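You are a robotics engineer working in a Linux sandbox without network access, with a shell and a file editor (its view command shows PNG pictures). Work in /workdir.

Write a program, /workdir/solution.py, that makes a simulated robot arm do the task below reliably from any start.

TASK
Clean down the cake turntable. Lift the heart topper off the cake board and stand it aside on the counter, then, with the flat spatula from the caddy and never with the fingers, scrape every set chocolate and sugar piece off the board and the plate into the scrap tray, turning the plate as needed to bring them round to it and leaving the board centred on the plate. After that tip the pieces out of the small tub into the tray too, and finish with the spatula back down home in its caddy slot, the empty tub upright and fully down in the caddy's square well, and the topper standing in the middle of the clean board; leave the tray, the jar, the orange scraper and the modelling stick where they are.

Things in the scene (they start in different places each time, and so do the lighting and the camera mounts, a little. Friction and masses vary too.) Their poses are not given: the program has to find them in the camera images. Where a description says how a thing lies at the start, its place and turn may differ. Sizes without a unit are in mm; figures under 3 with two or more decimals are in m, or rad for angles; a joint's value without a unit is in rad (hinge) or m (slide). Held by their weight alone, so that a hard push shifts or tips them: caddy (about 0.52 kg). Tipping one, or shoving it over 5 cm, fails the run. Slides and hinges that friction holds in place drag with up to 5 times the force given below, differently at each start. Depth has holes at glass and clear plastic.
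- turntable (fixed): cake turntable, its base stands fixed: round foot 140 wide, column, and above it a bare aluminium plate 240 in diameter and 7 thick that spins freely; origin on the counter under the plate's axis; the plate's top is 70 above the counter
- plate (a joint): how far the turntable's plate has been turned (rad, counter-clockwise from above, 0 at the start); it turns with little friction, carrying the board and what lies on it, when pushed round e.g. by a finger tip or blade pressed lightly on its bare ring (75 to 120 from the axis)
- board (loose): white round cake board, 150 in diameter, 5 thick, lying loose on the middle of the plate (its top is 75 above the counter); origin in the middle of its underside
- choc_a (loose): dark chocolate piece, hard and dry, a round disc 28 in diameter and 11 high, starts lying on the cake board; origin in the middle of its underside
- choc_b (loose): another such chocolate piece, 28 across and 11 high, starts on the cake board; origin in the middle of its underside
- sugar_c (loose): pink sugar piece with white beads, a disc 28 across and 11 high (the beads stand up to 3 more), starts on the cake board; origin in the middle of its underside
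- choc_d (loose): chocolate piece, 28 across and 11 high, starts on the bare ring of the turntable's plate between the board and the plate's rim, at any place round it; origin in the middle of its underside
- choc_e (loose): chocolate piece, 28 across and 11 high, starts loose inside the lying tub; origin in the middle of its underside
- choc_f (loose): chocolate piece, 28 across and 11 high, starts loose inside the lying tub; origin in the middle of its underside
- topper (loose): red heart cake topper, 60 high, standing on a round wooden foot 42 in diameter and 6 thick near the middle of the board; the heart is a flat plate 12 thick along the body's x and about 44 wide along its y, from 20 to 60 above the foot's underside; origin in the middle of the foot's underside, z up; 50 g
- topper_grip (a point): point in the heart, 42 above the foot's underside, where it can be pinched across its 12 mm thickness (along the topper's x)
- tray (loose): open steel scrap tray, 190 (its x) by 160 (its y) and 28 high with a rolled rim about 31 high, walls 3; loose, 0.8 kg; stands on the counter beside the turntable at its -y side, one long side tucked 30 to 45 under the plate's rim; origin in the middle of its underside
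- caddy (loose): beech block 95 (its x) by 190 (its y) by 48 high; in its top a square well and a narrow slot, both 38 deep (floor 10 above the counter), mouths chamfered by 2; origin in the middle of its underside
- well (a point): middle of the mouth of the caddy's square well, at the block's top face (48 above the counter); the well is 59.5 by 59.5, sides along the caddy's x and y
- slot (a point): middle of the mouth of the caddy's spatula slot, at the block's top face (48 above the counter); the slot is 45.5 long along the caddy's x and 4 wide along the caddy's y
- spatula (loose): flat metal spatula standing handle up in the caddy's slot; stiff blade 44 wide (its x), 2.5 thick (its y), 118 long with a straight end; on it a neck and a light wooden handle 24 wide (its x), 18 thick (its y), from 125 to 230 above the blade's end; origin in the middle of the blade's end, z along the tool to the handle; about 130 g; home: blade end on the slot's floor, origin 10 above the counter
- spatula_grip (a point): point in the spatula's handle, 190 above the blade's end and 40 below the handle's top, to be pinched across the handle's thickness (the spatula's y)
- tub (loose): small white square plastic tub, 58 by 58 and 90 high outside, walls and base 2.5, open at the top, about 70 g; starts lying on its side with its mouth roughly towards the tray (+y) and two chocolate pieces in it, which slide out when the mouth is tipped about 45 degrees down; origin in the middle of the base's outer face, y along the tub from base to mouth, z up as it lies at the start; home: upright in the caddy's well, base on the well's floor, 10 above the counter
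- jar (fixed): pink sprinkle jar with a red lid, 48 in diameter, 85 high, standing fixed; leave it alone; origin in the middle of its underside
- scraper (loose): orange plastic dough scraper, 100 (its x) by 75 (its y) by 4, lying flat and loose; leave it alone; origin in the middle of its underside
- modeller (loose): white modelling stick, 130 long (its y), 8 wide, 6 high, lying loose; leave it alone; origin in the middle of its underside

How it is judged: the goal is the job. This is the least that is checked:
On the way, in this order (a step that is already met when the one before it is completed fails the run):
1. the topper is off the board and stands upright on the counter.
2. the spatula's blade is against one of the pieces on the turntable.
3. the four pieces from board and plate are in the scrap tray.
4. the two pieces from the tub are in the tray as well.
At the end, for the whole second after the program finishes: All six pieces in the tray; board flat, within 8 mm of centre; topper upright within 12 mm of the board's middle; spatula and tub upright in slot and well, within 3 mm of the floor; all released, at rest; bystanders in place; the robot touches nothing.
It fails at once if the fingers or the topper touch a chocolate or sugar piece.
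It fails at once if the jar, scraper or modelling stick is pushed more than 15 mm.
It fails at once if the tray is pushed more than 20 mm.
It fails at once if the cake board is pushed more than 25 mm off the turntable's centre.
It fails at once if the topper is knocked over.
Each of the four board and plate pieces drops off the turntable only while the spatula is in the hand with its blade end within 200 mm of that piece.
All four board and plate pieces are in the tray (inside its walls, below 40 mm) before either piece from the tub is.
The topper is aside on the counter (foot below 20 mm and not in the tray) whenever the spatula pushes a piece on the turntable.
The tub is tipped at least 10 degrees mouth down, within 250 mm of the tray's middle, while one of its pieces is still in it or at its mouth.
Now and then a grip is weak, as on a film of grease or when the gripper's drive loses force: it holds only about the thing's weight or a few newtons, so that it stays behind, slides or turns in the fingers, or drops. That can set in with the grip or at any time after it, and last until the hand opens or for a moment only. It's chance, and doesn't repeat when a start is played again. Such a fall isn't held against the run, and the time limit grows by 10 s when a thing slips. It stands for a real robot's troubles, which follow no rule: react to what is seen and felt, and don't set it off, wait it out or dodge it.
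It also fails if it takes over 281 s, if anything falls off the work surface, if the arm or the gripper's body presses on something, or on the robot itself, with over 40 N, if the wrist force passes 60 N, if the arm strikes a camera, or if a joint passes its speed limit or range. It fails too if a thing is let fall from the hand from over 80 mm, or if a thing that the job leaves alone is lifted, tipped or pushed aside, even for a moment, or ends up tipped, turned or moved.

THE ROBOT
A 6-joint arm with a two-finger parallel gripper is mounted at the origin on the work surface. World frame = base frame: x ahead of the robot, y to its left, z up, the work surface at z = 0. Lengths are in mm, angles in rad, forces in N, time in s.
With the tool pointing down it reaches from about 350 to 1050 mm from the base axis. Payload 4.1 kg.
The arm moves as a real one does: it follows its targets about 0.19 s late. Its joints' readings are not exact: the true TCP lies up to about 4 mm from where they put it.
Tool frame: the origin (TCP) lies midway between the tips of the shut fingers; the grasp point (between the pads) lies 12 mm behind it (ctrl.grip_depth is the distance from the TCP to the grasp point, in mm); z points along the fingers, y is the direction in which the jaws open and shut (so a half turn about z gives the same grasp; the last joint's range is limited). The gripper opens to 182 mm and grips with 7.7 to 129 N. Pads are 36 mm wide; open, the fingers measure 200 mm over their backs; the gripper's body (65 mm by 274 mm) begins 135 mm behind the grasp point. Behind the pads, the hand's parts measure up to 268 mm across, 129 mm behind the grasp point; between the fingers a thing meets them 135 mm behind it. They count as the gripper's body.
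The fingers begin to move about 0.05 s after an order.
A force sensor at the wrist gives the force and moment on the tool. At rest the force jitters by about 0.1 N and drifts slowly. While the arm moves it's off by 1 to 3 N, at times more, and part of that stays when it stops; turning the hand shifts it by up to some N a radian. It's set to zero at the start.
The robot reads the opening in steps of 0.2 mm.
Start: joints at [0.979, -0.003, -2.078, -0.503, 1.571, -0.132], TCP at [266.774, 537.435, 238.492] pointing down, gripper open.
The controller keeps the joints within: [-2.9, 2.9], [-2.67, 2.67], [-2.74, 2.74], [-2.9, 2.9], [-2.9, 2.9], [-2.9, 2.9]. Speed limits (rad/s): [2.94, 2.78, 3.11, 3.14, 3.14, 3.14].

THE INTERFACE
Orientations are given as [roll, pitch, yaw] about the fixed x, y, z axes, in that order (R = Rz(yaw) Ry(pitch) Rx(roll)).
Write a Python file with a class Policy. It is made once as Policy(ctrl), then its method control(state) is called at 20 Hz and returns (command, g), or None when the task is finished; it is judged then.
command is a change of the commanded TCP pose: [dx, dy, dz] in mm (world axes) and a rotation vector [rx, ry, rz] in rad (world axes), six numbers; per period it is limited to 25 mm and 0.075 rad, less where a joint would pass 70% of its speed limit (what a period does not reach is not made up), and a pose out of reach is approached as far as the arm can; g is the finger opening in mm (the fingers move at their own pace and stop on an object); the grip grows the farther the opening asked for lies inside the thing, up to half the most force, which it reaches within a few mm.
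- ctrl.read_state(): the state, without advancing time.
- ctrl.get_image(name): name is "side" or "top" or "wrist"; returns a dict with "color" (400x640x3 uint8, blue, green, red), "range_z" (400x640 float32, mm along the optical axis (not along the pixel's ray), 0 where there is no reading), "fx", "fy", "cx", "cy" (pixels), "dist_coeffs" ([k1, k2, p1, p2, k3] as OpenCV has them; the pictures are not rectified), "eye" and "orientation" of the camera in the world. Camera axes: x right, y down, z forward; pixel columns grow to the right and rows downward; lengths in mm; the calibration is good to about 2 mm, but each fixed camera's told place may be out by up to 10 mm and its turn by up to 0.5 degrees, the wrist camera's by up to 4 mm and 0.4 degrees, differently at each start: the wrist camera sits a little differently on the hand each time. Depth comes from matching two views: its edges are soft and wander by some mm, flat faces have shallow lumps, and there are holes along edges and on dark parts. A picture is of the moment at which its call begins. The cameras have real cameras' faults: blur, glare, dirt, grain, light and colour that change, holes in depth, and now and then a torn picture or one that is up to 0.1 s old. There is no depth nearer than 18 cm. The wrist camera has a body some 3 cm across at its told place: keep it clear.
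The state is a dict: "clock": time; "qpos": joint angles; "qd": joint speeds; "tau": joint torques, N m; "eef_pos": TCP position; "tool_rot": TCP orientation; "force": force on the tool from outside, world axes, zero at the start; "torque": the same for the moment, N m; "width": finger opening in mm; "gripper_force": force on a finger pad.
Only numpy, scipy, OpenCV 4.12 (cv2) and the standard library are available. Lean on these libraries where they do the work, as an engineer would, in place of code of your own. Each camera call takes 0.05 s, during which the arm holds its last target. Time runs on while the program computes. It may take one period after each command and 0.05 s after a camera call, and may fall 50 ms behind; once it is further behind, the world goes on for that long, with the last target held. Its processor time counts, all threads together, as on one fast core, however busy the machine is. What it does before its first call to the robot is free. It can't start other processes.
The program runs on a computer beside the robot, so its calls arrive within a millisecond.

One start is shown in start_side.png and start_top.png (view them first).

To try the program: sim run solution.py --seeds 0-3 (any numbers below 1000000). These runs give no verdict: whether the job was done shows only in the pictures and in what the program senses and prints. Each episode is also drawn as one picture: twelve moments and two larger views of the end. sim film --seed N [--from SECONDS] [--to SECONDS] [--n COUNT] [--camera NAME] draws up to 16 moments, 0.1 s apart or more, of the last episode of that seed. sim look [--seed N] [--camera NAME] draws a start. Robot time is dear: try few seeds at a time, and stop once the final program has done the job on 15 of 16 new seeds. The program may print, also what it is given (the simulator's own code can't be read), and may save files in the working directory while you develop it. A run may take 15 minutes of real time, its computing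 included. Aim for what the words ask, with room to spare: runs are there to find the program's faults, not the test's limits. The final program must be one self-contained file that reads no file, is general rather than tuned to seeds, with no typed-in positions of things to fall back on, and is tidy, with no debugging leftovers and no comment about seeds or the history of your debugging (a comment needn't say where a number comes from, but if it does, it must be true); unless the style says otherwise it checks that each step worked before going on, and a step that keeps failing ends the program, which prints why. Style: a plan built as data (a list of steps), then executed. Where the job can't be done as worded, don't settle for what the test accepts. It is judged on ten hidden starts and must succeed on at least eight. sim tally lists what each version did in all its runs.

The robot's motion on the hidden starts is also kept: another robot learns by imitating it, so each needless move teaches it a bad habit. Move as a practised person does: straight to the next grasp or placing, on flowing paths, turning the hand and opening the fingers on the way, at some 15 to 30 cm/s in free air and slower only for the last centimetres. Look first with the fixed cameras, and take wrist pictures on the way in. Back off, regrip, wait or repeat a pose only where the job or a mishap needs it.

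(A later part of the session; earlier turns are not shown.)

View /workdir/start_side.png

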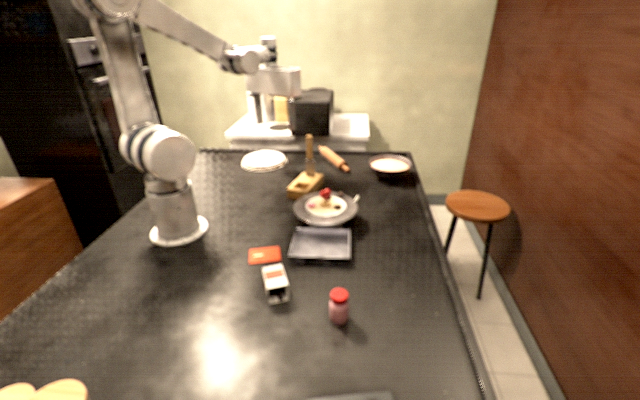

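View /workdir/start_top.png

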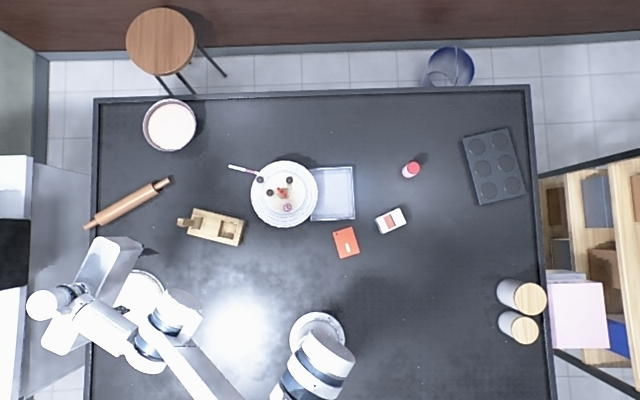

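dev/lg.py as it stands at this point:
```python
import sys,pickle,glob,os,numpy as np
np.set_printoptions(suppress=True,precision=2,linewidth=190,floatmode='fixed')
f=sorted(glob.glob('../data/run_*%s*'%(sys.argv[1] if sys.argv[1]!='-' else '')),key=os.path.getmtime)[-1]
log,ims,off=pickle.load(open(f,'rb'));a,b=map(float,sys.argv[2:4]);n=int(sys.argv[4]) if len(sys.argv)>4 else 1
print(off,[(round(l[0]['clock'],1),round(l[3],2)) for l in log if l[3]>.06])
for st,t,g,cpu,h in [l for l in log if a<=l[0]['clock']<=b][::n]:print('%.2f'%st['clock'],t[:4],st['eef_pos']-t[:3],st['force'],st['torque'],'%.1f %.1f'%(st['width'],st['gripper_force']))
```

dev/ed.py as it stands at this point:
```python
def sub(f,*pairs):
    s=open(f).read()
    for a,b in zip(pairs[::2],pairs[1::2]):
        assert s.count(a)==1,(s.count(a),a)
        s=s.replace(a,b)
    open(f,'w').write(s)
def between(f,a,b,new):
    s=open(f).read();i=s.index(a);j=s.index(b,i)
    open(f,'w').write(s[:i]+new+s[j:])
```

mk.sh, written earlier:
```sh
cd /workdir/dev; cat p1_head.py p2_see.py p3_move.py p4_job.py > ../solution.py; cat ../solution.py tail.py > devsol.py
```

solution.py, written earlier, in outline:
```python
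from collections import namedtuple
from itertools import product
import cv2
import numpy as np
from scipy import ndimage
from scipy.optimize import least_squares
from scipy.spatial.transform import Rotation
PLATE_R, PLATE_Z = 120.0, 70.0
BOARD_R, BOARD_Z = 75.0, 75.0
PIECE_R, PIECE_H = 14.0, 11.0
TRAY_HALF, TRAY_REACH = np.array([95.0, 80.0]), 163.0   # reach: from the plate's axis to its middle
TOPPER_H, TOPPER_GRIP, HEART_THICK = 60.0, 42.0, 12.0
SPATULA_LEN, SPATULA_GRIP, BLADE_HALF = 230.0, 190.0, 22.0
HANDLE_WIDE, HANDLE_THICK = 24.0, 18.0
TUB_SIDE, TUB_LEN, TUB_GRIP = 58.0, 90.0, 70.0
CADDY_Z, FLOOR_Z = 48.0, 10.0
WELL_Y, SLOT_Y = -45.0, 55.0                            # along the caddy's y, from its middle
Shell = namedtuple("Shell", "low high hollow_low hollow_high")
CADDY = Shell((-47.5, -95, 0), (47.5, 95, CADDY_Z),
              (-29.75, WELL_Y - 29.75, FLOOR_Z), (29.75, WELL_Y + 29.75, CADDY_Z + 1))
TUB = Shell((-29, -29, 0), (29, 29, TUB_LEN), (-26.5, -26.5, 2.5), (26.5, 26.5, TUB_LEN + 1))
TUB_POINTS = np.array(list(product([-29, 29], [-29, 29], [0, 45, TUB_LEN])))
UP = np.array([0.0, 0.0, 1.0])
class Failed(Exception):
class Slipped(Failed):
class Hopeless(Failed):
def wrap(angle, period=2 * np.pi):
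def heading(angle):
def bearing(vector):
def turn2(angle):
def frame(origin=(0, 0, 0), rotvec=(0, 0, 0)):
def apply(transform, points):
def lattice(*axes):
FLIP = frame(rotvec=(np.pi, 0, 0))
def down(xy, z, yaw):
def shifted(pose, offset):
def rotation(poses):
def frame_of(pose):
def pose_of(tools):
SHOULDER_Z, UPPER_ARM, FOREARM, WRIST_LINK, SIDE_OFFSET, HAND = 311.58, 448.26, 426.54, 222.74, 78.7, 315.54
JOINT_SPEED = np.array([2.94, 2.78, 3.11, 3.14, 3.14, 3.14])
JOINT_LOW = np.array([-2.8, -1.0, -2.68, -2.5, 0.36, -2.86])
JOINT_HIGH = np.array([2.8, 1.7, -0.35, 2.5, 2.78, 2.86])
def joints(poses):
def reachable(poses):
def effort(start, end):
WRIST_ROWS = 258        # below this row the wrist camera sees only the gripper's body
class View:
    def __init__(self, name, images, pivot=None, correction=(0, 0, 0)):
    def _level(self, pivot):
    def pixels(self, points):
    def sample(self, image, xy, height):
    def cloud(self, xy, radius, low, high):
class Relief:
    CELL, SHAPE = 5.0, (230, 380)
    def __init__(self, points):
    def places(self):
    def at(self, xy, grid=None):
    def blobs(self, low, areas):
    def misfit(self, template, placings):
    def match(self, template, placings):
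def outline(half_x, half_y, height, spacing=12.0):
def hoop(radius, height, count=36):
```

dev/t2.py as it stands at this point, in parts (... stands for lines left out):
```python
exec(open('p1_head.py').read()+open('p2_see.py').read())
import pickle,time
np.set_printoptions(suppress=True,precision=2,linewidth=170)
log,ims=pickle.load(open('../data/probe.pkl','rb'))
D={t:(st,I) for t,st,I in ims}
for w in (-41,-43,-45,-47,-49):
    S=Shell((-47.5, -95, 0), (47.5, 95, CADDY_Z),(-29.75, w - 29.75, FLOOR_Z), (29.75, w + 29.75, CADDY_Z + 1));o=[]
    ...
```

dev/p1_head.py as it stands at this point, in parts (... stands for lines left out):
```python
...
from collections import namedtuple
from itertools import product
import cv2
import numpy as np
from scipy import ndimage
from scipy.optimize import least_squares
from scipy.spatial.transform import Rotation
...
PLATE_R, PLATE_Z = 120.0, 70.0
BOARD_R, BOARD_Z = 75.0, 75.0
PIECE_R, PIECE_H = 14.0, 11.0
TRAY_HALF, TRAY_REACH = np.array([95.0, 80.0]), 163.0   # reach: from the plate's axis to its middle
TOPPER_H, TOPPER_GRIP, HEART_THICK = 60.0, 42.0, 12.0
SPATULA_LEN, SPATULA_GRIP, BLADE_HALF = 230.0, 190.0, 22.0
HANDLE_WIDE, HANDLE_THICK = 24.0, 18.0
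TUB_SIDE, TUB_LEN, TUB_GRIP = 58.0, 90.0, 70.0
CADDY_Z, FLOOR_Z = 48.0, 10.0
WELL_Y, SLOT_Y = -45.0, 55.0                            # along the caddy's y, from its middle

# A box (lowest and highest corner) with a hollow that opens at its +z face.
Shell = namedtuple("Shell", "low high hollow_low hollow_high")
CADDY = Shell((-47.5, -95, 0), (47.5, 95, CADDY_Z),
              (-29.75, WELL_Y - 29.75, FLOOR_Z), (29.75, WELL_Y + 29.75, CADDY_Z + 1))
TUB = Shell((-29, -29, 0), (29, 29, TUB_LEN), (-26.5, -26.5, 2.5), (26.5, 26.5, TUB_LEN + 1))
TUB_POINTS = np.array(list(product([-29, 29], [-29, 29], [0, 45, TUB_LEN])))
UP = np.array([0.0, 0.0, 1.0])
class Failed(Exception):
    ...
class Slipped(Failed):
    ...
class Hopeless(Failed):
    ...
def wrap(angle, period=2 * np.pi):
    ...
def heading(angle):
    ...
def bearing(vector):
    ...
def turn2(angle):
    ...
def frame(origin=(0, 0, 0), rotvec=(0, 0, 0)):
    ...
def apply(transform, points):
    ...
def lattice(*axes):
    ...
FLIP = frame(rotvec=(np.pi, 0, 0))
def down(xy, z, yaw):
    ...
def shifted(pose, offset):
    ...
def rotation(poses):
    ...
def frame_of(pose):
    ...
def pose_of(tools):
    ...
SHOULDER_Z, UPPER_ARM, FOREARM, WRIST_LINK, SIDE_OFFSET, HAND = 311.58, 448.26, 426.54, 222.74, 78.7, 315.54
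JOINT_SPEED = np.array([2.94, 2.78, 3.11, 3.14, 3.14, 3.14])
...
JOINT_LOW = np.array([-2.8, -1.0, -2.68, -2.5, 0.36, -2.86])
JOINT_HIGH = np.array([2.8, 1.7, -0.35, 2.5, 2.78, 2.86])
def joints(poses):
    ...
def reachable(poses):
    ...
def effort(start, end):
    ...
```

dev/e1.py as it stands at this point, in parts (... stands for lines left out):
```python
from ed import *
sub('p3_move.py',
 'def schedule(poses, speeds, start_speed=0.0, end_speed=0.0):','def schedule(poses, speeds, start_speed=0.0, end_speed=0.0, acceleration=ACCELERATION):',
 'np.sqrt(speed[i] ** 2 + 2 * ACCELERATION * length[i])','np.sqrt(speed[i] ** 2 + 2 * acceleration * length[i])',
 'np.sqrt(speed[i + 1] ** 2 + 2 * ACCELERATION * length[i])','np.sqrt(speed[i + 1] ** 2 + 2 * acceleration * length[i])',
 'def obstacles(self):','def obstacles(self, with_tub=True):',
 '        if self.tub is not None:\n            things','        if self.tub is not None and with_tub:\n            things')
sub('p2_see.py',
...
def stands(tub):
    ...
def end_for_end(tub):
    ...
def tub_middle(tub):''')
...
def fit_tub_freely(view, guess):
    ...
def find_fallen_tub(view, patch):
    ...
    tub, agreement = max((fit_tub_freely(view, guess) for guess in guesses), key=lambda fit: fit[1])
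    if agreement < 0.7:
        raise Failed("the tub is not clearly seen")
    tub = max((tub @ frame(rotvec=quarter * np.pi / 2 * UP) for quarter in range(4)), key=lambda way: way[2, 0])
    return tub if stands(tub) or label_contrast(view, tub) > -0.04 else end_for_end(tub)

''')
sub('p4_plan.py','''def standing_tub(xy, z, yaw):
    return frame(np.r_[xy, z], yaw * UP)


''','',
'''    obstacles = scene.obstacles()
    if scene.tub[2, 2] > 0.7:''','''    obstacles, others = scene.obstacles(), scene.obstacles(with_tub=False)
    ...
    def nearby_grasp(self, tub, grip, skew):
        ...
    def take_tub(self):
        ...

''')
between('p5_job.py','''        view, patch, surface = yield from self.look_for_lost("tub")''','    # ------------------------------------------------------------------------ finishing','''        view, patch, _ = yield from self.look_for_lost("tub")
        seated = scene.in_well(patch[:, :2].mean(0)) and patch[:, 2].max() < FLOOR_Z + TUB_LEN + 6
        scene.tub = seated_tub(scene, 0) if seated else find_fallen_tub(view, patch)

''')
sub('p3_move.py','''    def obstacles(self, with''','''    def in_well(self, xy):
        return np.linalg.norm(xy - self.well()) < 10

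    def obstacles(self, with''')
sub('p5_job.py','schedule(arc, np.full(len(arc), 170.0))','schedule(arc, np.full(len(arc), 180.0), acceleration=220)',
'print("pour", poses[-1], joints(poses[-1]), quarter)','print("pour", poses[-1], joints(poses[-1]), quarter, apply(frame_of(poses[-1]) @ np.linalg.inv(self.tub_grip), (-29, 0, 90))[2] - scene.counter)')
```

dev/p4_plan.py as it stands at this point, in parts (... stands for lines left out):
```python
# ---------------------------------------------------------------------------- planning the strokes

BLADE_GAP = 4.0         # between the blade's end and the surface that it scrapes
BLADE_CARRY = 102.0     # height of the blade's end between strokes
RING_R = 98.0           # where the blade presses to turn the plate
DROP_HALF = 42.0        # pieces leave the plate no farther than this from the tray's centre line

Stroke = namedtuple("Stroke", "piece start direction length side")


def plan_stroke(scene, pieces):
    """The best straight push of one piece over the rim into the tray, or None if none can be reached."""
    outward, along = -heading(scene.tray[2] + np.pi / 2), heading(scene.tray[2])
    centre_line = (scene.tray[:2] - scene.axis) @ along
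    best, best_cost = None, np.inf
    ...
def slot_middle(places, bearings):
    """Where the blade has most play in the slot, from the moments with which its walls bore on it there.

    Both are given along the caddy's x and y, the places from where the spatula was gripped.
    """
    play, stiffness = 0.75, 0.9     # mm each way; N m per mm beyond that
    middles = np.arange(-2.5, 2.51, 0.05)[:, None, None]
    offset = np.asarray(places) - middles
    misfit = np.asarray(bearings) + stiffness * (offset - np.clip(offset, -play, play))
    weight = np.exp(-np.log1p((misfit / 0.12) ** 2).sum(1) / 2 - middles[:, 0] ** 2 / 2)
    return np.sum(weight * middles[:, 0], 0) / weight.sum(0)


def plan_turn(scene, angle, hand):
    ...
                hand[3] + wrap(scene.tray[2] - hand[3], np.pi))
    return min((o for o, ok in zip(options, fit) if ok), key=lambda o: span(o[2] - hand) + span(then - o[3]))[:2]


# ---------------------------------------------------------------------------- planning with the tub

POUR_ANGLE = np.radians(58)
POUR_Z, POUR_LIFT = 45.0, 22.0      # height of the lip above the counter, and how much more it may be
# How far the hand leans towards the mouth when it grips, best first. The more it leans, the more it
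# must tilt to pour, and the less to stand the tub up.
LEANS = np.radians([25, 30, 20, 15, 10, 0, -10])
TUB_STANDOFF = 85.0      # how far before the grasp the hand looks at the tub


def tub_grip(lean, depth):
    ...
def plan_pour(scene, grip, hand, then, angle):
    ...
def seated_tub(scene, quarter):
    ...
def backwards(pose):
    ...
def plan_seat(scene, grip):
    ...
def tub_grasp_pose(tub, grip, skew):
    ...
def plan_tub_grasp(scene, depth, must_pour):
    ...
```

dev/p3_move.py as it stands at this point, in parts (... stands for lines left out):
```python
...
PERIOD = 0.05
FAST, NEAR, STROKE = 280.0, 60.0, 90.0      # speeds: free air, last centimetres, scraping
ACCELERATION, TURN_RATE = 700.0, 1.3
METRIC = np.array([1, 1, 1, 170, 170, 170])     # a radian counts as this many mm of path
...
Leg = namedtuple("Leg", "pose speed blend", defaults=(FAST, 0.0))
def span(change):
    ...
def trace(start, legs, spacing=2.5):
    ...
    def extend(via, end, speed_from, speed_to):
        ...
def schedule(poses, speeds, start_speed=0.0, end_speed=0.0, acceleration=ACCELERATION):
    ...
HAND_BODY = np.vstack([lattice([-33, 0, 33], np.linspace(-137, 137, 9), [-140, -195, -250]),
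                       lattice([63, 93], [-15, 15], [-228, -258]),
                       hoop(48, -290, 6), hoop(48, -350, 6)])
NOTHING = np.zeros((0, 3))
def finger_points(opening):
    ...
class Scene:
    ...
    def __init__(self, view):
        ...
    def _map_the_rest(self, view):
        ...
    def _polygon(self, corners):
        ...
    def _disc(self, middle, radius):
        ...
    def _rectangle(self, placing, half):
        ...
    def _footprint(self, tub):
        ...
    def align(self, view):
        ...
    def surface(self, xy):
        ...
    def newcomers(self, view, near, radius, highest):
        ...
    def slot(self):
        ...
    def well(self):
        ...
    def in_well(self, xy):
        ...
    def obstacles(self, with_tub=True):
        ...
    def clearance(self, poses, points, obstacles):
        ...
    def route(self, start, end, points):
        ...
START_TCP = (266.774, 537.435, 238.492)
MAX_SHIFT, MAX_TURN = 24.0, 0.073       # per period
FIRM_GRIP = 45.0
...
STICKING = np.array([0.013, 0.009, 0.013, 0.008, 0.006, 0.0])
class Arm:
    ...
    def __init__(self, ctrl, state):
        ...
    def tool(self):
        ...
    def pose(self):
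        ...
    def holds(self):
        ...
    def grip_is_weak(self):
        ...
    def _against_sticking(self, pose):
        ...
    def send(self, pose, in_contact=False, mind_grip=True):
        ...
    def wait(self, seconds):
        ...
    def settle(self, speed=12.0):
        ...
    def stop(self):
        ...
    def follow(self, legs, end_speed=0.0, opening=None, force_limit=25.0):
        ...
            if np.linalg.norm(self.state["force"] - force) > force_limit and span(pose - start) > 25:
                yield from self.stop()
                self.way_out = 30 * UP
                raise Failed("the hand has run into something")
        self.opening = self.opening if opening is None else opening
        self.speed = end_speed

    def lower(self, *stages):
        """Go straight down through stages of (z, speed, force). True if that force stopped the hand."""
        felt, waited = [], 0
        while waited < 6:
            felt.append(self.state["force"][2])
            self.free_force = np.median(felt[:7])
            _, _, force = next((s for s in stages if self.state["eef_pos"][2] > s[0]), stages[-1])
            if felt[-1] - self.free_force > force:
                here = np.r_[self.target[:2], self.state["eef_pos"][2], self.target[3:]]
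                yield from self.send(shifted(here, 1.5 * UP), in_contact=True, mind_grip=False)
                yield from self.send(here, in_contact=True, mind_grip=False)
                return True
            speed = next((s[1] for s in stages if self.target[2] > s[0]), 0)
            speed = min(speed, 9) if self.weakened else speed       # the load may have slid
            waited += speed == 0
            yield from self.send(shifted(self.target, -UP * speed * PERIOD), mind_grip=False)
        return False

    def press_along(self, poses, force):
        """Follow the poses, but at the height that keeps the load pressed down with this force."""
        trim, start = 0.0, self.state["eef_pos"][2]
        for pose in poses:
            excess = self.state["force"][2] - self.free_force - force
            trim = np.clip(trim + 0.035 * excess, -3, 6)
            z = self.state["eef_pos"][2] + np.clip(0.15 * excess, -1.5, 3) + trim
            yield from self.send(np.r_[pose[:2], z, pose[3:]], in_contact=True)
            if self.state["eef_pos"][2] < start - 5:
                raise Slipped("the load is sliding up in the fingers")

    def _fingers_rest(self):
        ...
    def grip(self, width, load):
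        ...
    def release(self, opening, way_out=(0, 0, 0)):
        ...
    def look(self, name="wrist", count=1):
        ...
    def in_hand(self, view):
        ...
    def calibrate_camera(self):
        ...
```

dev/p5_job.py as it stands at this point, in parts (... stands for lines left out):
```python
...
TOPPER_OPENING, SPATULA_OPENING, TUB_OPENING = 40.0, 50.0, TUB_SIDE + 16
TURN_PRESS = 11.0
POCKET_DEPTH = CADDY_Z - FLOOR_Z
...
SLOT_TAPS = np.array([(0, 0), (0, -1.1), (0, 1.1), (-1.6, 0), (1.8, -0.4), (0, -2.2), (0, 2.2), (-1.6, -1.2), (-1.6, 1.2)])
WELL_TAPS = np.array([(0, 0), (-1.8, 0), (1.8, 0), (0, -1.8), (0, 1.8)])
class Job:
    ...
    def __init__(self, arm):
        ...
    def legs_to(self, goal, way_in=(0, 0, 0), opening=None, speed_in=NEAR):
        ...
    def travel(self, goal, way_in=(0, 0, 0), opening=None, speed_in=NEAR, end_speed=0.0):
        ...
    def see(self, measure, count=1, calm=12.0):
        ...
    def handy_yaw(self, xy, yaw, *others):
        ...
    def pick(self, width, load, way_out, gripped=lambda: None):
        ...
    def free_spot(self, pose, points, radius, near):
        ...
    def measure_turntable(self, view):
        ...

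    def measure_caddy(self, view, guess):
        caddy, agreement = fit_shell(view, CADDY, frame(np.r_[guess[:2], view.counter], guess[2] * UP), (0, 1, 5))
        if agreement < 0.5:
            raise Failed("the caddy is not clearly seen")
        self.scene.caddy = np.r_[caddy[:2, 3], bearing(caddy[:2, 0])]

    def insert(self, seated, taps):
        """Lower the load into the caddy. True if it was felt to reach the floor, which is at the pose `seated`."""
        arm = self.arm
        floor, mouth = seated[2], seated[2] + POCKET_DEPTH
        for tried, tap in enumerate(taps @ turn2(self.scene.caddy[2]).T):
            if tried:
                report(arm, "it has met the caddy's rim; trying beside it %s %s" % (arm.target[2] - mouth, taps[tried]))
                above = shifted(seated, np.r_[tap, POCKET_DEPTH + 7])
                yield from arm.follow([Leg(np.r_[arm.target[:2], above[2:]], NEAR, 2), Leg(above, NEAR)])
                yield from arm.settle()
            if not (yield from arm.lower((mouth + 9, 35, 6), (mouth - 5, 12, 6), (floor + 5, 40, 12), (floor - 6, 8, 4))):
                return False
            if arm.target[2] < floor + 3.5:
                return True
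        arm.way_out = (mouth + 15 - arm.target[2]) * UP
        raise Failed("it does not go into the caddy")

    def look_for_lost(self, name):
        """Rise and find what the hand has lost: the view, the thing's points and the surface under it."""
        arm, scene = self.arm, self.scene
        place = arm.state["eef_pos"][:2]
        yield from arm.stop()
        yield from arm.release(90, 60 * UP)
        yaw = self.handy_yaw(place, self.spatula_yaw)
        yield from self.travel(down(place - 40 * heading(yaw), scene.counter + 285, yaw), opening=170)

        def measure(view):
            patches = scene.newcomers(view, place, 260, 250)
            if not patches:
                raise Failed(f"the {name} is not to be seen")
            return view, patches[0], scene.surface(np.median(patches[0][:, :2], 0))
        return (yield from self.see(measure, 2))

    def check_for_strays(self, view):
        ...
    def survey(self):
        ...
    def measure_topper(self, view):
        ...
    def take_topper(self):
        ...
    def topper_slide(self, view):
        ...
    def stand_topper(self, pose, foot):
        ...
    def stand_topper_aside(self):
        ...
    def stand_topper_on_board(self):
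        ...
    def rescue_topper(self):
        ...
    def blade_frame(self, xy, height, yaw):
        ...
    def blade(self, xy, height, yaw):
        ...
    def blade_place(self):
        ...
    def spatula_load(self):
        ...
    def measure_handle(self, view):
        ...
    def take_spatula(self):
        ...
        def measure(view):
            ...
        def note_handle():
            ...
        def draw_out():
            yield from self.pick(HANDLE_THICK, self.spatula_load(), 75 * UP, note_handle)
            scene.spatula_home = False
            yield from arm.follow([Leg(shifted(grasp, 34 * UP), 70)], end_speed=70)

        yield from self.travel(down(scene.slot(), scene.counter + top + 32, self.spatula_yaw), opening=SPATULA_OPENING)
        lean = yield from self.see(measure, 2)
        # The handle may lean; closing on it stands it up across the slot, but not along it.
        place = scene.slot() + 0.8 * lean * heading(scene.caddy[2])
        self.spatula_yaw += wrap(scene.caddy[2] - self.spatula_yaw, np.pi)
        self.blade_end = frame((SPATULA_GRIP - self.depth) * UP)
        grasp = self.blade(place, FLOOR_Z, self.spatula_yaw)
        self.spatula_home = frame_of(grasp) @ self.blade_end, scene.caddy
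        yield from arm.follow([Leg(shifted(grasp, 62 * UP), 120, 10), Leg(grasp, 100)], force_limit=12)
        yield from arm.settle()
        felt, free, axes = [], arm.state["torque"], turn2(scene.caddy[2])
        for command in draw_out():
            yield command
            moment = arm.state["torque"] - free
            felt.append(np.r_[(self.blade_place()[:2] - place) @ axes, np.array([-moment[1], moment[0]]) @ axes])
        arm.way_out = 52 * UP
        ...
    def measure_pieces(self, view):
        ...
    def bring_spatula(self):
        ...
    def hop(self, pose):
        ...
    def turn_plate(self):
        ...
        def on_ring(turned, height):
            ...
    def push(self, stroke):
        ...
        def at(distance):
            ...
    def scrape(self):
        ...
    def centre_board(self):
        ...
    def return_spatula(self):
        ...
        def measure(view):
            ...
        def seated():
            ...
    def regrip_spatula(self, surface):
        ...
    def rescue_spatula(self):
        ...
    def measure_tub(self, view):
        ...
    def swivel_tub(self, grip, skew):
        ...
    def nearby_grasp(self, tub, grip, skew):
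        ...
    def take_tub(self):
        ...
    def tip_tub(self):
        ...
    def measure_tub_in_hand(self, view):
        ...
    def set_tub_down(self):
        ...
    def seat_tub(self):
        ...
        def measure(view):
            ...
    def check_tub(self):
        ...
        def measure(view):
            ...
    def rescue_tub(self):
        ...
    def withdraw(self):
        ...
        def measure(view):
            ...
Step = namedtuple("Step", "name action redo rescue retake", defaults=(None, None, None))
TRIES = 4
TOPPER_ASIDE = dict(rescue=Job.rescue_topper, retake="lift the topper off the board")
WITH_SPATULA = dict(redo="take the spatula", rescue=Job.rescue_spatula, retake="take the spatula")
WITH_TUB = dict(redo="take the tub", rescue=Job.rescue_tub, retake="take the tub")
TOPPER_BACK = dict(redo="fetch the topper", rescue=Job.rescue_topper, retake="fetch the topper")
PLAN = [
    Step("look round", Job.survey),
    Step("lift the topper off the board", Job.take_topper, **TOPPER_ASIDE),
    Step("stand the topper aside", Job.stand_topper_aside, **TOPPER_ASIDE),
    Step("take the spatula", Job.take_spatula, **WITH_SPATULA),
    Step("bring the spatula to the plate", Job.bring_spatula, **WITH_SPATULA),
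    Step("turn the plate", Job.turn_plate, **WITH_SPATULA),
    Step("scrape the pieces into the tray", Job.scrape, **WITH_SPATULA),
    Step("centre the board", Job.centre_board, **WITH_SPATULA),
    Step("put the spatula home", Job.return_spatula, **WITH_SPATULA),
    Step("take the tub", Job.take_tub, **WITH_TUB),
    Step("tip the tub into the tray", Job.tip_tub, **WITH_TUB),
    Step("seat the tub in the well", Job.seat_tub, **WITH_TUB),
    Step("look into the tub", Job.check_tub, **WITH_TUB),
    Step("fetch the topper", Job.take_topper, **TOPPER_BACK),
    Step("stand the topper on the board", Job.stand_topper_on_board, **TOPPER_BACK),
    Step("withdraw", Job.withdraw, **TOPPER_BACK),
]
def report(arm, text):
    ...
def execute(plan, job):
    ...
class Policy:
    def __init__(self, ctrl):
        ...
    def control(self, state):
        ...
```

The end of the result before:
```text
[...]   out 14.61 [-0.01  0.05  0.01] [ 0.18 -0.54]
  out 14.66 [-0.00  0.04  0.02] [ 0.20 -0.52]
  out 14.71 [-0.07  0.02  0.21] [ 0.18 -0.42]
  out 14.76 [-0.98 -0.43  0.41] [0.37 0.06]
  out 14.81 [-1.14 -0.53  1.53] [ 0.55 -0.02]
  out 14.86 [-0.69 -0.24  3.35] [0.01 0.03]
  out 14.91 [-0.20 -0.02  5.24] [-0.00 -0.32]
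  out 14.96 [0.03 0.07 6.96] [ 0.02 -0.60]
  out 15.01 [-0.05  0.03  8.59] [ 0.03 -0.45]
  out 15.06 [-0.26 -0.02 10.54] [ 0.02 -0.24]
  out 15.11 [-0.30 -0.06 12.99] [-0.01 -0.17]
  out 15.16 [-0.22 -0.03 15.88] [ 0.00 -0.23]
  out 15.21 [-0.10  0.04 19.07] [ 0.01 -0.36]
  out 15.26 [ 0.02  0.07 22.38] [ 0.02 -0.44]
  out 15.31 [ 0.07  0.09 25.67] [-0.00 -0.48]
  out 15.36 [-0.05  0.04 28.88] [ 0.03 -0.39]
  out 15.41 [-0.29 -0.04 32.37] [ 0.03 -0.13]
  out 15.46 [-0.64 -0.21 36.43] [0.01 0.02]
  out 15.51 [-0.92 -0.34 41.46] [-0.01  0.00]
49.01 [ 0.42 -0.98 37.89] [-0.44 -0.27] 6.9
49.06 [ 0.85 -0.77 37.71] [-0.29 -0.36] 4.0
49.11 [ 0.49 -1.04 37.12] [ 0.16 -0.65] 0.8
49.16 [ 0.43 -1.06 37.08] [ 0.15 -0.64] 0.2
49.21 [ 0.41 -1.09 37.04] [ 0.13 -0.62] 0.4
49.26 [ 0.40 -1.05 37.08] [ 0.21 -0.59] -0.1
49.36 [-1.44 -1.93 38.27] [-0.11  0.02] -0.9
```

```bash
cd /workdir/dev; cat > h6.py <<'EOF'
import sys;sys.path.insert(0,'..')
from solution import *
import pickle,glob,os
np.set_printoptions(suppress=True,precision=2,linewidth=190,floatmode='fixed')
def TT(st):return frame(st['eef_pos'],Rotation.from_euler('xyz',st['tool_rot']).as_rotvec())
for id in sys.argv[1:]:
  log,ims,off=pickle.load(open(glob.glob('../data/run_*'+id+'*')[0],'rb'))
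  I=[i for i,l in enumerate(log) if l[4] and 15<l[4]<20];i0=I[0];G=TT(log[i0][0]);b0=apply(G,(0,0,179));yaw=log[i0][1][3];R=turn2(wrap(yaw,np.pi))
  rel=lambda st:np.r_[(apply(TT(st),(0,0,179))-b0)[:2]@R,(apply(TT(st),(0,0,179))-b0)[2]]
  def F(st,free):m=st['torque'][:2]-free;return np.array([-m[1],m[0]])@R
  out=[]
  for name,J in (('out',I[:70]),('in',I[-70:])):
    P=np.array([rel(log[i][0]) for i in J]);k=(np.hypot(*P[:,:2].T)<4)&(P[:,2]<33)&(P[:,2]>(-1 if name=='out' else 2))
    free=log[i0-8][0]['torque'][:2] if name=='out' else [log[i][0]['torque'][:2] for i,p in zip(J,P) if p[2]>38.5][-1] if (P[:,2]>38.5).any() else None
    if free is None: continue
    M=np.array([F(log[i][0],free) for i in J])[k];P=P[k,:2]
    print(id,name,'yaw %.2f'%yaw,'mid',slot_middle(P,M),'range',P.min(0),P.max(0),'M',M.min(0),M.max(0))
EOF
python h6.py 7351 7348 7344 3704 27725 27726 27727 27733
```

```text
7351 out yaw -0.10 mid [ 0.02 -0.34] range [-1.39 -0.94] [0.03 0.00] M [-0.00 -0.05] [0.74 0.08]
7351 in yaw -0.10 mid [-1.16 -1.32] range [-0.72 -2.20] [-0.13 -1.84] M [-0.37 -0.02] [0.02 0.33]
7348 out yaw 0.03 mid [ 0.07 -1.17] range [-1.14 -0.53] [0.07 0.09] M [-0.01 -0.60] [0.55 0.06]
7348 in yaw 0.03 mid [ 0.27 -2.15] range [-0.20 -2.92] [ 0.76 -2.43] M [-0.01 -0.02] [0.04 0.13]
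7344 out yaw -0.34 mid [-0.12 -0.40] range [-0.88 -1.11] [0.20 0.27] M [-0.01 -0.17] [0.20 0.08]
7344 in yaw -0.34 mid [-0.17 -1.63] range [-0.49 -0.91] [ 0.07 -0.28] M [-0.02 -0.65] [0.03 0.01]
3704 out yaw -0.33 mid [-0.10 -0.73] range [-0.88 -1.15] [0.22 0.21] M [-0.00 -0.29] [0.22 0.08]
3704 in yaw -0.33 mid [-1.70 -1.88] range [-2.23 -1.09] [-1.67 -0.46] M [-0.01 -0.72] [0.03 0.00]
27725 out yaw -0.19 mid [-0.08 -0.38] range [-1.51 -0.96] [0.04 0.04] M [ 0.02 -0.10] [0.59 0.16]
27725 in yaw -0.19 mid [-0.17 -1.50] range [-0.60 -0.70] [ 0.23 -0.22] M [-0.05 -0.55] [ 0.02 -0.02]
27726 out yaw -0.33 mid [-0.19 -0.57] range [-0.88 -1.17] [0.12 0.26] M [-0.02 -0.26] [0.15 0.06]
27726 in yaw -0.33 mid [ 0.34 -1.51] range [ 0.28 -1.06] [ 1.03 -0.12] M [-0.36 -0.85] [0.02 0.16]
27727 out yaw 0.05 mid [-0.79 -1.85] range [-2.68 -1.28] [0.00 0.02] M [-0.13 -0.90] [0.63 0.16]
27727 in yaw 0.05 mid [-1.13 -1.65] range [-1.71 -2.14] [-0.76 -1.62] M [-0.01 -0.02] [0.01 0.01]
27733 out yaw -0.25 mid [-0.06 -0.48] range [-1.26 -1.38] [0.00 0.00] M [ 0.01 -0.04] [0.55 0.13]
27733 in yaw -0.25 mid [-0.15 -1.61] range [-0.48 -0.84] [ 0.13 -0.31] M [-0.03 -0.59] [0.01 0.01]
```

```bash
cd /workdir/dev; cat > h7.py <<'EOF'
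import sys;sys.path.insert(0,'..')
from solution import *
import pickle,glob,os
np.set_printoptions(suppress=True,precision=2,linewidth=190,floatmode='fixed')
def TT(st):return frame(st['eef_pos'],Rotation.from_euler('xyz',st['tool_rot']).as_rotvec())
def f(i): k=dict(i);k['range_z']=i['range_z'].astype(np.float32);return k
for id in sys.argv[1:]:
  log,ims,off=pickle.load(open(glob.glob('../data/run_*'+id+'*')[0],'rb'))
  sc=Scene(View('top',[f(i) for n,s,i in ims if n=='top'][:4]))
  for n,st,im in ims:
    if n!='wrist' or not 15<st['width']<20:continue
    T=TT(st);v=View('wrist',[f(im)],T[:3,3],T[:3,:3]@off)
    c,a=fit_shell(v,CADDY,frame(np.r_[sc.caddy[:2],v.counter],sc.caddy[2]*UP),(0,1,5))
    c,a=fit_shell(v,CADDY,c,(0,1,5))
    if a<.8 or np.linalg.norm(T[:2,3]-sc.slot())<50:continue
    ys=np.arange(42,68,.25);P=apply(c,lattice(np.arange(-15,16,1.),ys,[48]));px=v.pixels(P).astype(np.float32).reshape(31,-1,2)
    g=cv2.remap(v.color.mean(2),px,None,cv2.INTER_LINEAR).mean(0);d=np.maximum(np.median(g)-g-8,0)
    if d.sum()>50:print(id,'%.1f'%st['clock'],'%.2f'%a,'slot y %.2f'%(d@ys/d.sum()),'cam y in caddy %.0f'%apply(np.linalg.inv(c),v.pose[:3,3])[1])
EOF
python h7.py 7351 7348 7344 27725 27726 27727 27733
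```

```text
7351 15.6 0.97 slot y 55.37 cam y in caddy -184
7351 22.0 0.97 slot y 55.34 cam y in caddy -345
7351 25.2 0.98 slot y 54.86 cam y in caddy -418
7351 28.2 0.98 slot y 54.48 cam y in caddy -413
7351 31.4 0.98 slot y 54.79 cam y in caddy -430
7351 35.3 0.97 slot y 55.05 cam y in caddy -428
7348 23.7 0.97 slot y 54.36 cam y in caddy -312
7348 26.0 0.97 slot y 53.55 cam y in caddy -389
7348 29.1 0.98 slot y 53.91 cam y in caddy -374
7348 32.7 0.97 slot y 53.88 cam y in caddy -388
7344 18.4 0.97 slot y 54.77 cam y in caddy -207
7344 26.0 0.97 slot y 54.31 cam y in caddy -251
7344 30.4 0.97 slot y 54.41 cam y in caddy -242
27725 18.0 0.85 slot y 54.70 cam y in caddy -119
27725 26.7 0.98 slot y 54.25 cam y in caddy -347
27725 29.9 0.97 slot y 54.42 cam y in caddy -350
27725 33.2 0.98 slot y 54.05 cam y in caddy -325
27725 37.6 0.98 slot y 54.47 cam y in caddy -350
27726 29.6 0.98 slot y 53.52 cam y in caddy -439
27726 36.1 0.98 slot y 53.61 cam y in caddy -410
27727 16.9 0.96 slot y 54.05 cam y in caddy -215
27733 20.3 0.97 slot y 54.77 cam y in caddy -161
27733 22.8 0.97 slot y 54.73 cam y in caddy -346
27733 25.7 0.96 slot y 54.68 cam y in caddy -374
27733 29.8 0.98 slot y 54.79 cam y in caddy -312
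27733 33.7 0.97 slot y 54.98 cam y in caddy -358
```

```bash
cd /workdir/dev; cat > h8.py <<'EOF'
import sys;sys.path.insert(0,'..')
from solution import *
import pickle,glob,os
np.set_printoptions(suppress=True,precision=2,linewidth=190,floatmode='fixed')
def TT(st):return frame(st['eef_pos'],Rotation.from_euler('xyz',st['tool_rot']).as_rotvec())
def f(i): k=dict(i);k['range_z']=i['range_z'].astype(np.float32);return k
for id in sys.argv[1:]:
  log,ims,off=pickle.load(open(glob.glob('../data/run_*'+id+'*')[0],'rb'))
  for n,st,im in ims:
    if n!='wrist' or not 15<st['width']<20:continue
    T=TT(st);v=View('wrist',[f(im)],T[:3,3],T[:3,:3]@off)
    P=apply(np.linalg.inv(T)@v.told,v.rays[v.depth<420]*v.depth[v.depth<420,None])
    # colour profile of the blade's front edge
    out=[]
    for z,x in ((40,12),(62,14),(120,22),(165,22)):
        ys=np.arange(-16,16.1,.25);Q=apply(T,lattice([x],ys,np.arange(z-6,z+7,2.)));v.pose=v.told
        g=cv2.remap(v.color.mean(2),v.pixels(Q).astype(np.float32).reshape(len(ys),-1,2),None,cv2.INTER_LINEAR).mean(1)
        e=np.abs(np.gradient(g));best=max(range(40,90),key=lambda c:np.sum(e[c-38:c]*e[c+38:c:-1]));out.append(ys[best])
    print(id,'%.1f'%st['clock'],apply(np.linalg.inv(T),im['eye']),out)
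EOF
python h8.py 7344 7348 27727; python h5.py 27727 | head -5; python lg.py 27727 13 15.6
```

```text
7344 13.0 [  77.88    1.13 -243.48] [np.float64(0.75), np.float64(2.25), np.float64(4.5), np.float64(-5.0)]
7344 15.7 [  77.88    1.14 -243.52] [np.float64(0.75), np.float64(1.5), np.float64(2.0), np.float64(2.25)]
7344 18.4 [  77.89    1.14 -243.50] [np.float64(0.75), np.float64(1.0), np.float64(6.0), np.float64(-1.5)]
7344 22.2 [  77.89    1.13 -243.52] [np.float64(0.5), np.float64(1.0), np.float64(-3.5), np.float64(-6.0)]
7344 26.0 [  77.89    1.14 -243.48] [np.float64(0.75), np.float64(1.0), np.float64(4.5), np.float64(5.0)]
7344 30.4 [  77.88    1.15 -243.50] [np.float64(0.75), np.float64(0.75), np.float64(6.0), np.float64(-0.5)]
7344 33.6 [  77.88    1.15 -243.47] [np.float64(0.25), np.float64(1.75), np.float64(2.0), np.float64(3.0)]
7348 14.4 [  77.87    1.12 -243.50] [np.float64(0.25), np.float64(2.25), np.float64(2.0), np.float64(3.5)]
7348 17.1 [  77.87    1.13 -243.51] [np.float64(1.0), np.float64(0.0), np.float64(0.5), np.float64(1.75)]
7348 23.7 [  77.89    1.14 -243.52] [np.float64(3.75), np.float64(1.0), np.float64(1.0), np.float64(6.25)]
7348 26.0 [  77.88    1.16 -243.46] [np.float64(0.75), np.float64(-1.25), np.float64(0.25), np.float64(0.0)]
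7348 29.1 [  77.88    1.17 -243.49] [np.float64(-6.0), np.float64(1.0), np.float64(1.25), np.float64(-3.75)]
7348 32.7 [  77.88    1.15 -243.49] [np.float64(-6.0), np.float64(-0.5), np.float64(-0.5), np.float64(3.5)]
7348 37.2 [  77.88    1.15 -243.44] [np.float64(0.5), np.float64(-1.25), np.float64(4.5), np.float64(-1.0)]
7348 41.2 [  77.88    1.14 -243.51] [np.float64(-0.25), np.float64(-0.5), np.float64(-5.5), np.float64(4.5)]
7348 44.9 [  77.76    0.77 -243.68] [np.float64(-1.0), np.float64(-1.25), np.float64(-1.5), np.float64(-5.5)]
7348 47.7 [  77.88    1.15 -243.48] [np.float64(-0.25), np.float64(0.25), np.float64(-0.5), np.float64(-1.0)]
27727 13.2 [  77.87    1.14 -243.47] [np.float64(2.0), np.float64(3.25), np.float64(1.75), np.float64(-6.0)]
27727 14.0 [  77.89    1.15 -243.46] [np.float64(1.25), np.float64(3.25), np.float64(1.75), np.float64(4.75)]
27727 16.9 [  77.88    1.14 -243.52] [np.float64(0.5), np.float64(0.5), np.float64(0.25), np.float64(1.0)]
27727 19.4 [  77.88    1.14 -243.50] [np.float64(-1.5), np.float64(-5.0), np.float64(-5.5), np.float64(3.75)]
27727 22.9 [  77.88    1.13 -243.50] [np.float64(-1.75), np.float64(-3.0), np.float64(5.0), np.float64(4.75)]
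27727 27.0 [  77.87    1.12 -243.50] [np.float64(-0.75), np.float64(-0.25), np.float64(-1.25), np.float64(-4.75)]
27727 31.4 [  77.88    1.11 -243.49] [np.float64(6.25), np.float64(-0.25), np.float64(3.5), np.float64(6.25)]
27727 34.6 [  77.87    1.15 -243.47] [np.float64(0.5), np.float64(0.5), np.float64(0.25), np.float64(0.0)]
27727 yaw 0.047149284622447586
  out 13.14 [-0.06  0.05 -0.03] [-0.09  0.08]
  out 13.19 [-0.05  0.04 -0.01] [-0.02 -0.24]
  out 13.24 [0.00 0.00 0.00] [ 0.12 -0.34]
  out 13.34 [-0.06  0.02 -0.04] [ 0.11 -0.36]
[0.30 0.86 0.00] [(0.1, 1.0), (5.7, 0.07), (11.6, 0.12), (16.9, 0.16), (19.4, 0.09), (22.9, 0.11), (27.0, 0.14), (31.4, 0.08), (38.0, 0.08), (42.6, 0.12), (52.4, 0.19), (58.4, 0.15), (64.2, 0.06), (67.0, 0.07)]
13.04 [476.81 356.90 190.11   0.05] [0.19 0.12 0.55] [-0.28 -2.78  0.20] [-0.06  0.03 -0.03] 44.6 0.0
13.09 [476.81 356.90 190.11   0.05] [0.32 0.16 0.65] [-0.42 -2.72  0.44] [-0.06  0.03 -0.02] 34.6 0.0
13.14 [476.81 356.90 190.11   0.05] [0.36 0.21 0.67] [-1.04 -2.10  0.41] [ 0.01  0.12 -0.02] 22.9 0.0
13.19 [476.81 356.90 190.11   0.05] [0.36 0.21 0.68] [-0.74 -2.85 -0.54] [-0.31  0.04 -0.06] 17.8 64.4
13.24 [476.81 356.90 190.36   0.05] [0.40 0.17 0.44] [ 0.28 -3.67 -0.14] [-0.41 -0.10 -0.06] 17.8 64.4
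13.34 [476.81 356.90 191.12   0.05] [ 0.36  0.19 -0.36] [ 0.20 -3.79 -0.16] [-0.42 -0.10 -0.05] 17.8 64.4
13.39 [476.81 356.90 190.62   0.05] [0.37 0.16 0.16] [-0.23 -4.27 -0.06] [-0.67 -0.01 -0.06] 18.0 20.4
13.44 [476.81 356.90 190.11   0.05] [0.37 0.16 0.66] [ 0.06 -3.61 -0.28] [-0.39 -0.04 -0.05] 18.0 7.9
13.49 [476.81 356.90 190.11   0.05] [0.39 0.19 0.70] [ 0.10 -3.60 -0.17] [-0.37 -0.03 -0.04] 18.0 7.0
13.54 [476.81 356.90 190.11   0.05] [0.40 0.19 0.69] [ 0.02 -3.69 -0.31] [-0.37 -0.04 -0.05] 18.0 6.9
13.59 [476.81 356.90 190.11   0.05] [0.38 0.18 0.68] [ 0.10 -3.56 -0.37] [-0.36 -0.04 -0.04] 18.0 6.9
13.64 [476.81 356.90 190.11   0.05] [0.36 0.21 0.65] [-0.03 -2.77 -0.00] [-0.06  0.00 -0.02] 23.3 0.0
13.69 [476.81 356.90 190.11   0.05] [0.38 0.21 0.70] [-0.13 -2.89  0.21] [-0.05  0.02 -0.03] 27.8 0.0
13.74 [476.81 356.90 190.11   0.05] [0.37 0.23 0.70] [-0.17 -2.88  0.19] [-0.05  0.02 -0.02] 29.3 0.0
13.79 [476.81 356.90 190.11   0.05] [0.27 0.13 0.58] [ 0.12 -2.89  0.88] [-0.04 -0.00 -0.03] 29.7 0.0
13.84 [476.81 356.90 190.11   0.05] [-0.10 -0.07  0.15] [-0.29 -2.86  0.05] [-0.06  0.01 -0.03] 30.0 0.0
13.89 [476.81 356.90 190.11   0.05] [-0.37 -0.21 -0.16] [-0.26 -3.03 -0.19] [-0.06  0.03 -0.02] 24.6 0.0
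13.94 [476.81 356.90 190.11   0.05] [-0.40 -0.29 -0.23] [-0.04 -4.26  0.62] [-0.61 -0.00 -0.06] 17.8 64.5
13.99 [476.81 356.90 190.36   0.05] [-0.43 -0.28 -0.48] [ 0.10 -4.09  0.67] [-0.58  0.00 -0.05] 17.8 64.5
14.09 [476.81 356.90 191.12   0.05] [-0.38 -0.24 -1.32] [-0.31 -4.14 10.08] [-0.61  0.13 -0.07] 17.8 64.5
14.14 [476.81 356.90 192.36   0.05] [-0.37 -0.24 -2.57] [-0.34 -4.15 10.10] [-0.62  0.13 -0.07] 17.8 64.5
14.19 [476.81 356.90 193.71   0.05] [-0.34 -0.26 -3.90] [-0.37 -4.24 10.18] [-0.63  0.13 -0.05] 17.8 64.5
14.24 [476.81 356.90 195.06   0.05] [-0.36 -0.26 -5.26] [-0.48 -4.16 10.15] [-0.62  0.13 -0.07] 17.8 64.5
14.29 [476.81 356.90 196.41   0.05] [-0.40 -0.26 -6.61] [-0.08 -4.18  7.68] [-0.59  0.07 -0.06] 17.8 64.5
14.34 [476.81 356.90 197.76   0.05] [-0.55 -0.37 -7.91] [ 0.89 -3.83  1.19] [-0.39 -0.31 -0.06] 17.8 64.5
14.39 [476.81 356.90 199.11   0.05] [-1.16 -0.63 -9.15] [ 0.33 -2.24 -3.18] [ 0.12 -0.40 -0.03] 17.8 64.5
14.44 [476.81 356.90 201.20   0.05] [ -1.36  -0.77 -10.28] [ 1.09 -2.99 -3.46] [-0.06 -0.60 -0.02] 17.8 64.5
14.49 [476.81 356.90 204.35   0.05] [ -1.04  -0.60 -11.56] [-0.50 -3.09 -2.18] [-0.07 -0.16 -0.01] 17.8 64.5
14.54 [476.81 356.90 207.64   0.05] [ -0.63  -0.37 -12.60] [ 0.10 -3.37 -2.12] [-0.23 -0.00 -0.04] 17.8 64.5
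14.59 [476.81 356.90 210.94   0.05] [ -0.42  -0.26 -13.61] [ 0.25 -3.31 -2.54] [-0.43  0.01 -0.04] 17.8 64.5
14.64 [476.81 356.90 214.23   0.05] [ -0.33  -0.23 -14.44] [-0.40 -3.54 -3.22] [-0.50  0.02 -0.04] 17.8 64.5
14.69 [476.81 356.90 217.52   0.05] [ -0.30  -0.17 -14.92] [-0.15 -3.85 -2.16] [-0.58 -0.00 -0.06] 17.8 64.5
14.74 [476.81 356.90 220.82   0.05] [ -0.18  -0.14 -15.06] [-0.55 -4.28 -2.62] [-0.68  0.01 -0.06] 17.8 64.5
14.79 [476.81 356.90 224.11   0.05] [ -0.06  -0.11 -15.02] [-0.78 -4.09 -2.09] [-0.82  0.01 -0.07] 17.8 64.5
14.84 [476.81 356.90 228.35   0.05] [  0.03  -0.02 -15.85] [ 0.71 -4.82 -2.52] [-0.92 -0.02 -0.06] 17.8 64.5
14.89 [476.81 356.90 234.24   0.05] [  0.11  -0.01 -18.34] [-0.26 -4.86 -1.88] [-0.97  0.07 -0.06] 17.8 64.5
14.94 [476.81 356.90 241.42   0.05] [  0.06  -0.04 -22.22] [ 0.09 -4.95 -1.40] [-0.94  0.01 -0.06] 17.8 64.5
14.99 [476.81 356.90 248.72   0.05] [ -0.05  -0.09 -26.00] [-1.15 -4.66 -2.13] [-0.81 -0.03 -0.06] 17.8 64.5
15.04 [476.81 356.90 256.02   0.05] [ -0.20  -0.18 -29.19] [-0.29 -4.09 -2.00] [-0.59 -0.03 -0.03] 17.8 64.5
15.09 [476.85 356.79 263.01   0.05] [ -0.32  -0.03 -31.05] [ 0.68 -3.30 -0.81] [-0.11 -0.00 -0.02] 17.8 64.5
15.14 [477.26 355.63 268.42   0.05] [ -0.57   1.21 -30.26] [ 0.49 -2.83 -1.92] [-0.08  0.00 -0.03] 17.8 64.5
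15.19 [478.08 353.33 272.38   0.05] [ -1.17   3.64 -27.40] [ 0.50 -2.11 -1.49] [-0.06  0.01 -0.03] 17.8 64.5
15.24 [479.32 349.81 275.20   0.05] [ -2.19   7.30 -23.14] [ 0.18 -2.93 -1.10] [-0.06  0.03 -0.02] 17.8 64.5
15.29 [481.11 344.75 276.93   0.05] [ -3.77  12.46 -18.05] [ 1.28 -3.65 -0.72] [-0.08  0.01 -0.04] 17.8 64.5
15.34 [483.51 337.94 277.61   0.05] [ -6.07  19.10 -12.69] [-0.66 -2.03  0.29] [ 0.07  0.09 -0.03] 17.8 64.5
15.39 [486.47 329.55 278.28   0.05] [-8.72 25.88 -8.84] [ 0.35 -1.58  1.30] [ 0.09  0.00 -0.03] 17.8 64.5
15.44 [489.99 319.61 279.06   0.05] [-12.23  32.14  -7.65] [-1.10 -1.18 -1.34] [ 0.02  0.14 -0.02] 17.8 64.5
15.49 [494.05 308.11 279.97   0.05] [-15.25  38.57  -7.12] [-0.77 -1.01 -1.83] [ 0.06  0.14 -0.01] 17.8 64.5
15.54 [498.54 295.39 280.98   0.05] [-17.16  45.18  -6.22] [-1.80 -1.60 -1.83] [ 0.08  0.10 -0.01] 17.8 64.5
15.59 [503.07 282.58 282.00   0.05] [-17.92  50.63  -4.90] [-2.16 -2.08 -1.41] [ 0.09  0.08 -0.03] 17.8 64.5
```

```bash
cd /workdir/dev; cat > e2.py <<'EOF'
from ed import *
sub('p1_head.py','WELL_Y, SLOT_Y = -45.0, 55.0                            # along the caddy\'s y, from its middle',
 'WELL_Y, SLOT_Y = -45.0, 53.4        # along the caddy\'s y from its middle; the slot\'s as the blade feels it')
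sub('p4_plan.py','POUR_Z, POUR_LIFT = 45.0, 22.0','POUR_Z, POUR_LIFT = 45.0, 30.0',
'''    play, stiffness = 0.75, 0.9     # mm each way; N m per mm beyond that
''','','''stiffness * (offset - np.clip(offset, -play, play))''','''SIDE_STIFFNESS * (offset - np.clip(offset, -SLOT_PLAY, SLOT_PLAY))''',
'''Stroke = namedtuple''','''Stroke = namedtuple''',
'''centre line
''','''centre line
SLOT_PLAY = 0.75        # each way
SIDE_STIFFNESS = 0.9    # N m at the wrist per mm by which a wall pushes the load aside
''',
"middles[:, 0] ** 2 / 2)","(middles[:, 0] / [1.0, 0.4]) ** 2 / 2)")
between('p3_move.py','    def lower(self','    def press_along','''    def lower(self, *stages, tare=True):
        """Go straight down through stages of (z, speed, force). True if that force stopped the hand."""
        felt, waited = [], 0
        while waited < 6:
            felt.append(self.state["force"][2])
            self.free_force = np.median(felt[:7]) if tare else self.free_force
            _, _, force = next((s for s in stages if self.state["eef_pos"][2] > s[0]), stages[-1])
            if felt[-1] - self.free_force > force:
                here = np.r_[self.target[:2], self.state["eef_pos"][2], self.target[3:]]
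                yield from self.send(shifted(here, 1.5 * UP), in_contact=True, mind_grip=False)
                yield from self.send(here, in_contact=True, mind_grip=False)
                self.turning_point = joints(here)[0]
                return True
            speed = next((s[1] for s in stages if self.target[2] > s[0]), 0)
            speed = min(speed, 9) if self.weakened else speed       # the load may have slid
            waited += speed == 0
            yield from self.send(shifted(self.target, -UP * speed * PERIOD), mind_grip=False)
        return False

    def sideways(self, free):
        """The moment beyond `free`, as a vector in the direction in which the load is pushed aside."""
        moment = self.state["torque"] - free
        return np.array([-moment[1], moment[0]])

    def gives_way(self):
        """Whether the load that has just touched goes on sinking, as it does on a chamfer."""
        for _ in range(3):
            if self.state["eef_pos"][2] < self.target[2] - 0.3 and self.state["force"][2] < self.free_force + 3:
                return True
            yield from self.send(self.target, in_contact=True, mind_grip=False)
        return False

''')
between('p5_job.py','    def insert(self','    def look_for_lost','''    def insert(self, seated, taps):
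        """Lower the load into the caddy. True if it was felt to reach the floor, which is at the pose `seated`."""
        arm = self.arm
        floor, mouth = seated[2], seated[2] + POCKET_DEPTH
        stages = (mouth + 9, 35, 6), (mouth - 5, 12, 7), (floor + 5, 40, 12), (floor - 6, 8, 4)
        free = arm.state["torque"]
        for tried, tap in enumerate(taps @ turn2(self.scene.caddy[2]).T):
            if tried:
                report(arm, "it has met the caddy's rim; trying beside it")
                print(arm.target[2] - mouth, taps[tried])
                above = shifted(seated, np.r_[tap, POCKET_DEPTH + 7])
                yield from arm.follow([Leg(np.r_[arm.target[:2], above[2:]], NEAR, 2), Leg(above, NEAR)])
                yield from arm.settle()
            for nudges in range(4):
                if not (yield from arm.lower(*stages, tare=not nudges)):
                    return False
                if arm.target[2] < floor + 3.5:
                    return True
                if not (yield from arm.gives_way()):
                    break
                nudge = np.clip(1.5 * arm.sideways(free) / SIDE_STIFFNESS, -1, 1)
                print("nudge", nudge, arm.state["eef_pos"][2] - mouth)
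                arm.target = np.r_[arm.target[:2] + nudge, arm.state["eef_pos"][2], arm.target[3:]]
        arm.way_out = (mouth + 15 - arm.target[2]) * UP
        raise Failed("it does not go into the caddy")

''')
sub('p5_job.py','''            moment = arm.state["torque"] - free
            felt.append(np.r_[(self.blade_place()[:2] - place) @ axes, np.array([-moment[1], moment[0]]) @ axes])
''','''            felt.append(np.r_[(self.blade_place()[:2] - place) @ axes, arm.sideways(free) @ axes])
''')
EOF
python e2.py && sh mk.sh && cat > t6.py <<'EOF'
import pickle,glob,sys,time,numpy as np
sys.path.insert(0,'..')
from solution import *
np.set_printoptions(suppress=True,precision=2)
def TT(st):return frame(st['eef_pos'],Rotation.from_euler('xyz',st['tool_rot']).as_rotvec())
def f(i): k=dict(i);k['range_z']=i['range_z'].astype(np.float32);return k
for id,t0,pl in (('7348',68,(570,130)),('3704',57,(538,-308)),('7344',46,(480,-390))):
  log,ims,off=pickle.load(open(glob.glob('../data/run_*'+id+'*')[0],'rb'))
  W=[(s,f(i)) for n,s,i in ims if n=='wrist' and t0<s['clock']<t0+8]
  sc=Scene(View('top',[f(i) for n,s,i in ims if n=='top'][:4]))
  s,i=[(s,f(i)) for n,s,i in ims if n=='wrist'][1];T=TT(s);sc.align(View('wrist',[i],T[:3,3],T[:3,:3]@off))
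  sc.tub=None;sc.topper=None;sc.pieces=[]
  for k in range(0,len(W)-1,2):
    if W[k][0]['clock']!=W[k+1][0]['clock']:continue
    T=TT(W[k][0]);v=View('wrist',[W[k][1],W[k+1][1]],T[:3,3],T[:3,:3]@off)
    P=sc.newcomers(v,np.array(pl),260,250);print(id,[(len(p),p.mean(0),p[:,2].max()) for p in P],cv2.minAreaRect(np.float32(P[0][:,:2])))
    try:
      t=time.process_time();tub=find_fallen_tub(v,P[0]);print(tub[:3].ravel(),time.process_time()-t,fit_tub_freely(v,tub)[1])
      sc.tub=tub;r=plan_tub_grasp(sc,12,False);print('grasp ok',r[2])
    except Failed as e:print(e)
    sc.tub=None
EOF
python t6.py
```

```text
7348 [(135, array([566.  , 166.  ,  43.28]), np.float64(79.88578796386719)), (40, array([484.  , 123.88,  33.8 ]), np.float64(57.35586166381836))] ((563.7500610351562, 168.74998474121094), (74.2462158203125, 77.78174591064453), 45.0)
[ -0.67   0.75   0.01 565.44  -0.75  -0.67   0.   156.12   0.01  -0.01
   1.    -0.17] 0.40784480200000006 0.9348931841302136
grasp ok 0.0
7348 [(112, array([580.54, 173.84,  43.94]), np.float64(80.74276733398438)), (42, array([485.36, 124.29,  37.66]), np.float64(60.52203369140625)), (32, array([537.34, 156.41,  46.05]), np.float64(75.30523681640625)), (15, array([435.67, -28.67,  74.16]), np.float64(108.14667510986328)), (11, array([384.55, 187.27,  76.02]), np.float64(114.05391693115234))] ((583.07373046875, 171.1885223388672), (64.28038024902344, 89.63040161132812), 5.19442892074585)
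the tub is not clearly seen
7348 [(80, array([577.12, 180.5 ,  46.33]), np.float64(80.45793914794922)), (39, array([483.97, 123.21,  38.5 ]), np.float64(60.03718948364258)), (25, array([555.  , 137.  ,  44.71]), np.float64(76.42132568359375)), (15, array([532.33, 162.67,  49.95]), np.float64(78.37187194824219))] ((578.5999755859375, 175.19998168945312), (55.99999237060547, 69.99999237060547), 36.869895935058594)
the tub is not clearly seen
3704 [(309, array([ 574.97, -282.65,   60.63]), np.float64(87.4393310546875))] ((575.7100219726562, -280.469970703125), (109.41481018066406, 83.16790771484375), 34.69515609741211)
[   0.04   -0.49   -0.87  618.79   -0.44    0.78   -0.45 -261.14    0.9
    0.4    -0.18   52.04] 0.3666883780000001 0.9786150712830958
grasp ok 0.0
7344 [(281, array([ 482.6 , -392.95,   49.08]), np.float64(59.02283477783203))] ((482.50006103515625, -392.50006103515625), (68.27934265136719, 106.35820770263672), 66.80140686035156)
[   0.      0.37   -0.93  526.27    0.01    0.93    0.37 -410.9     1.
   -0.01   -0.     28.27] 0.40525341099999945 0.9939959973315544
grasp ok -0.12217304763960307
```

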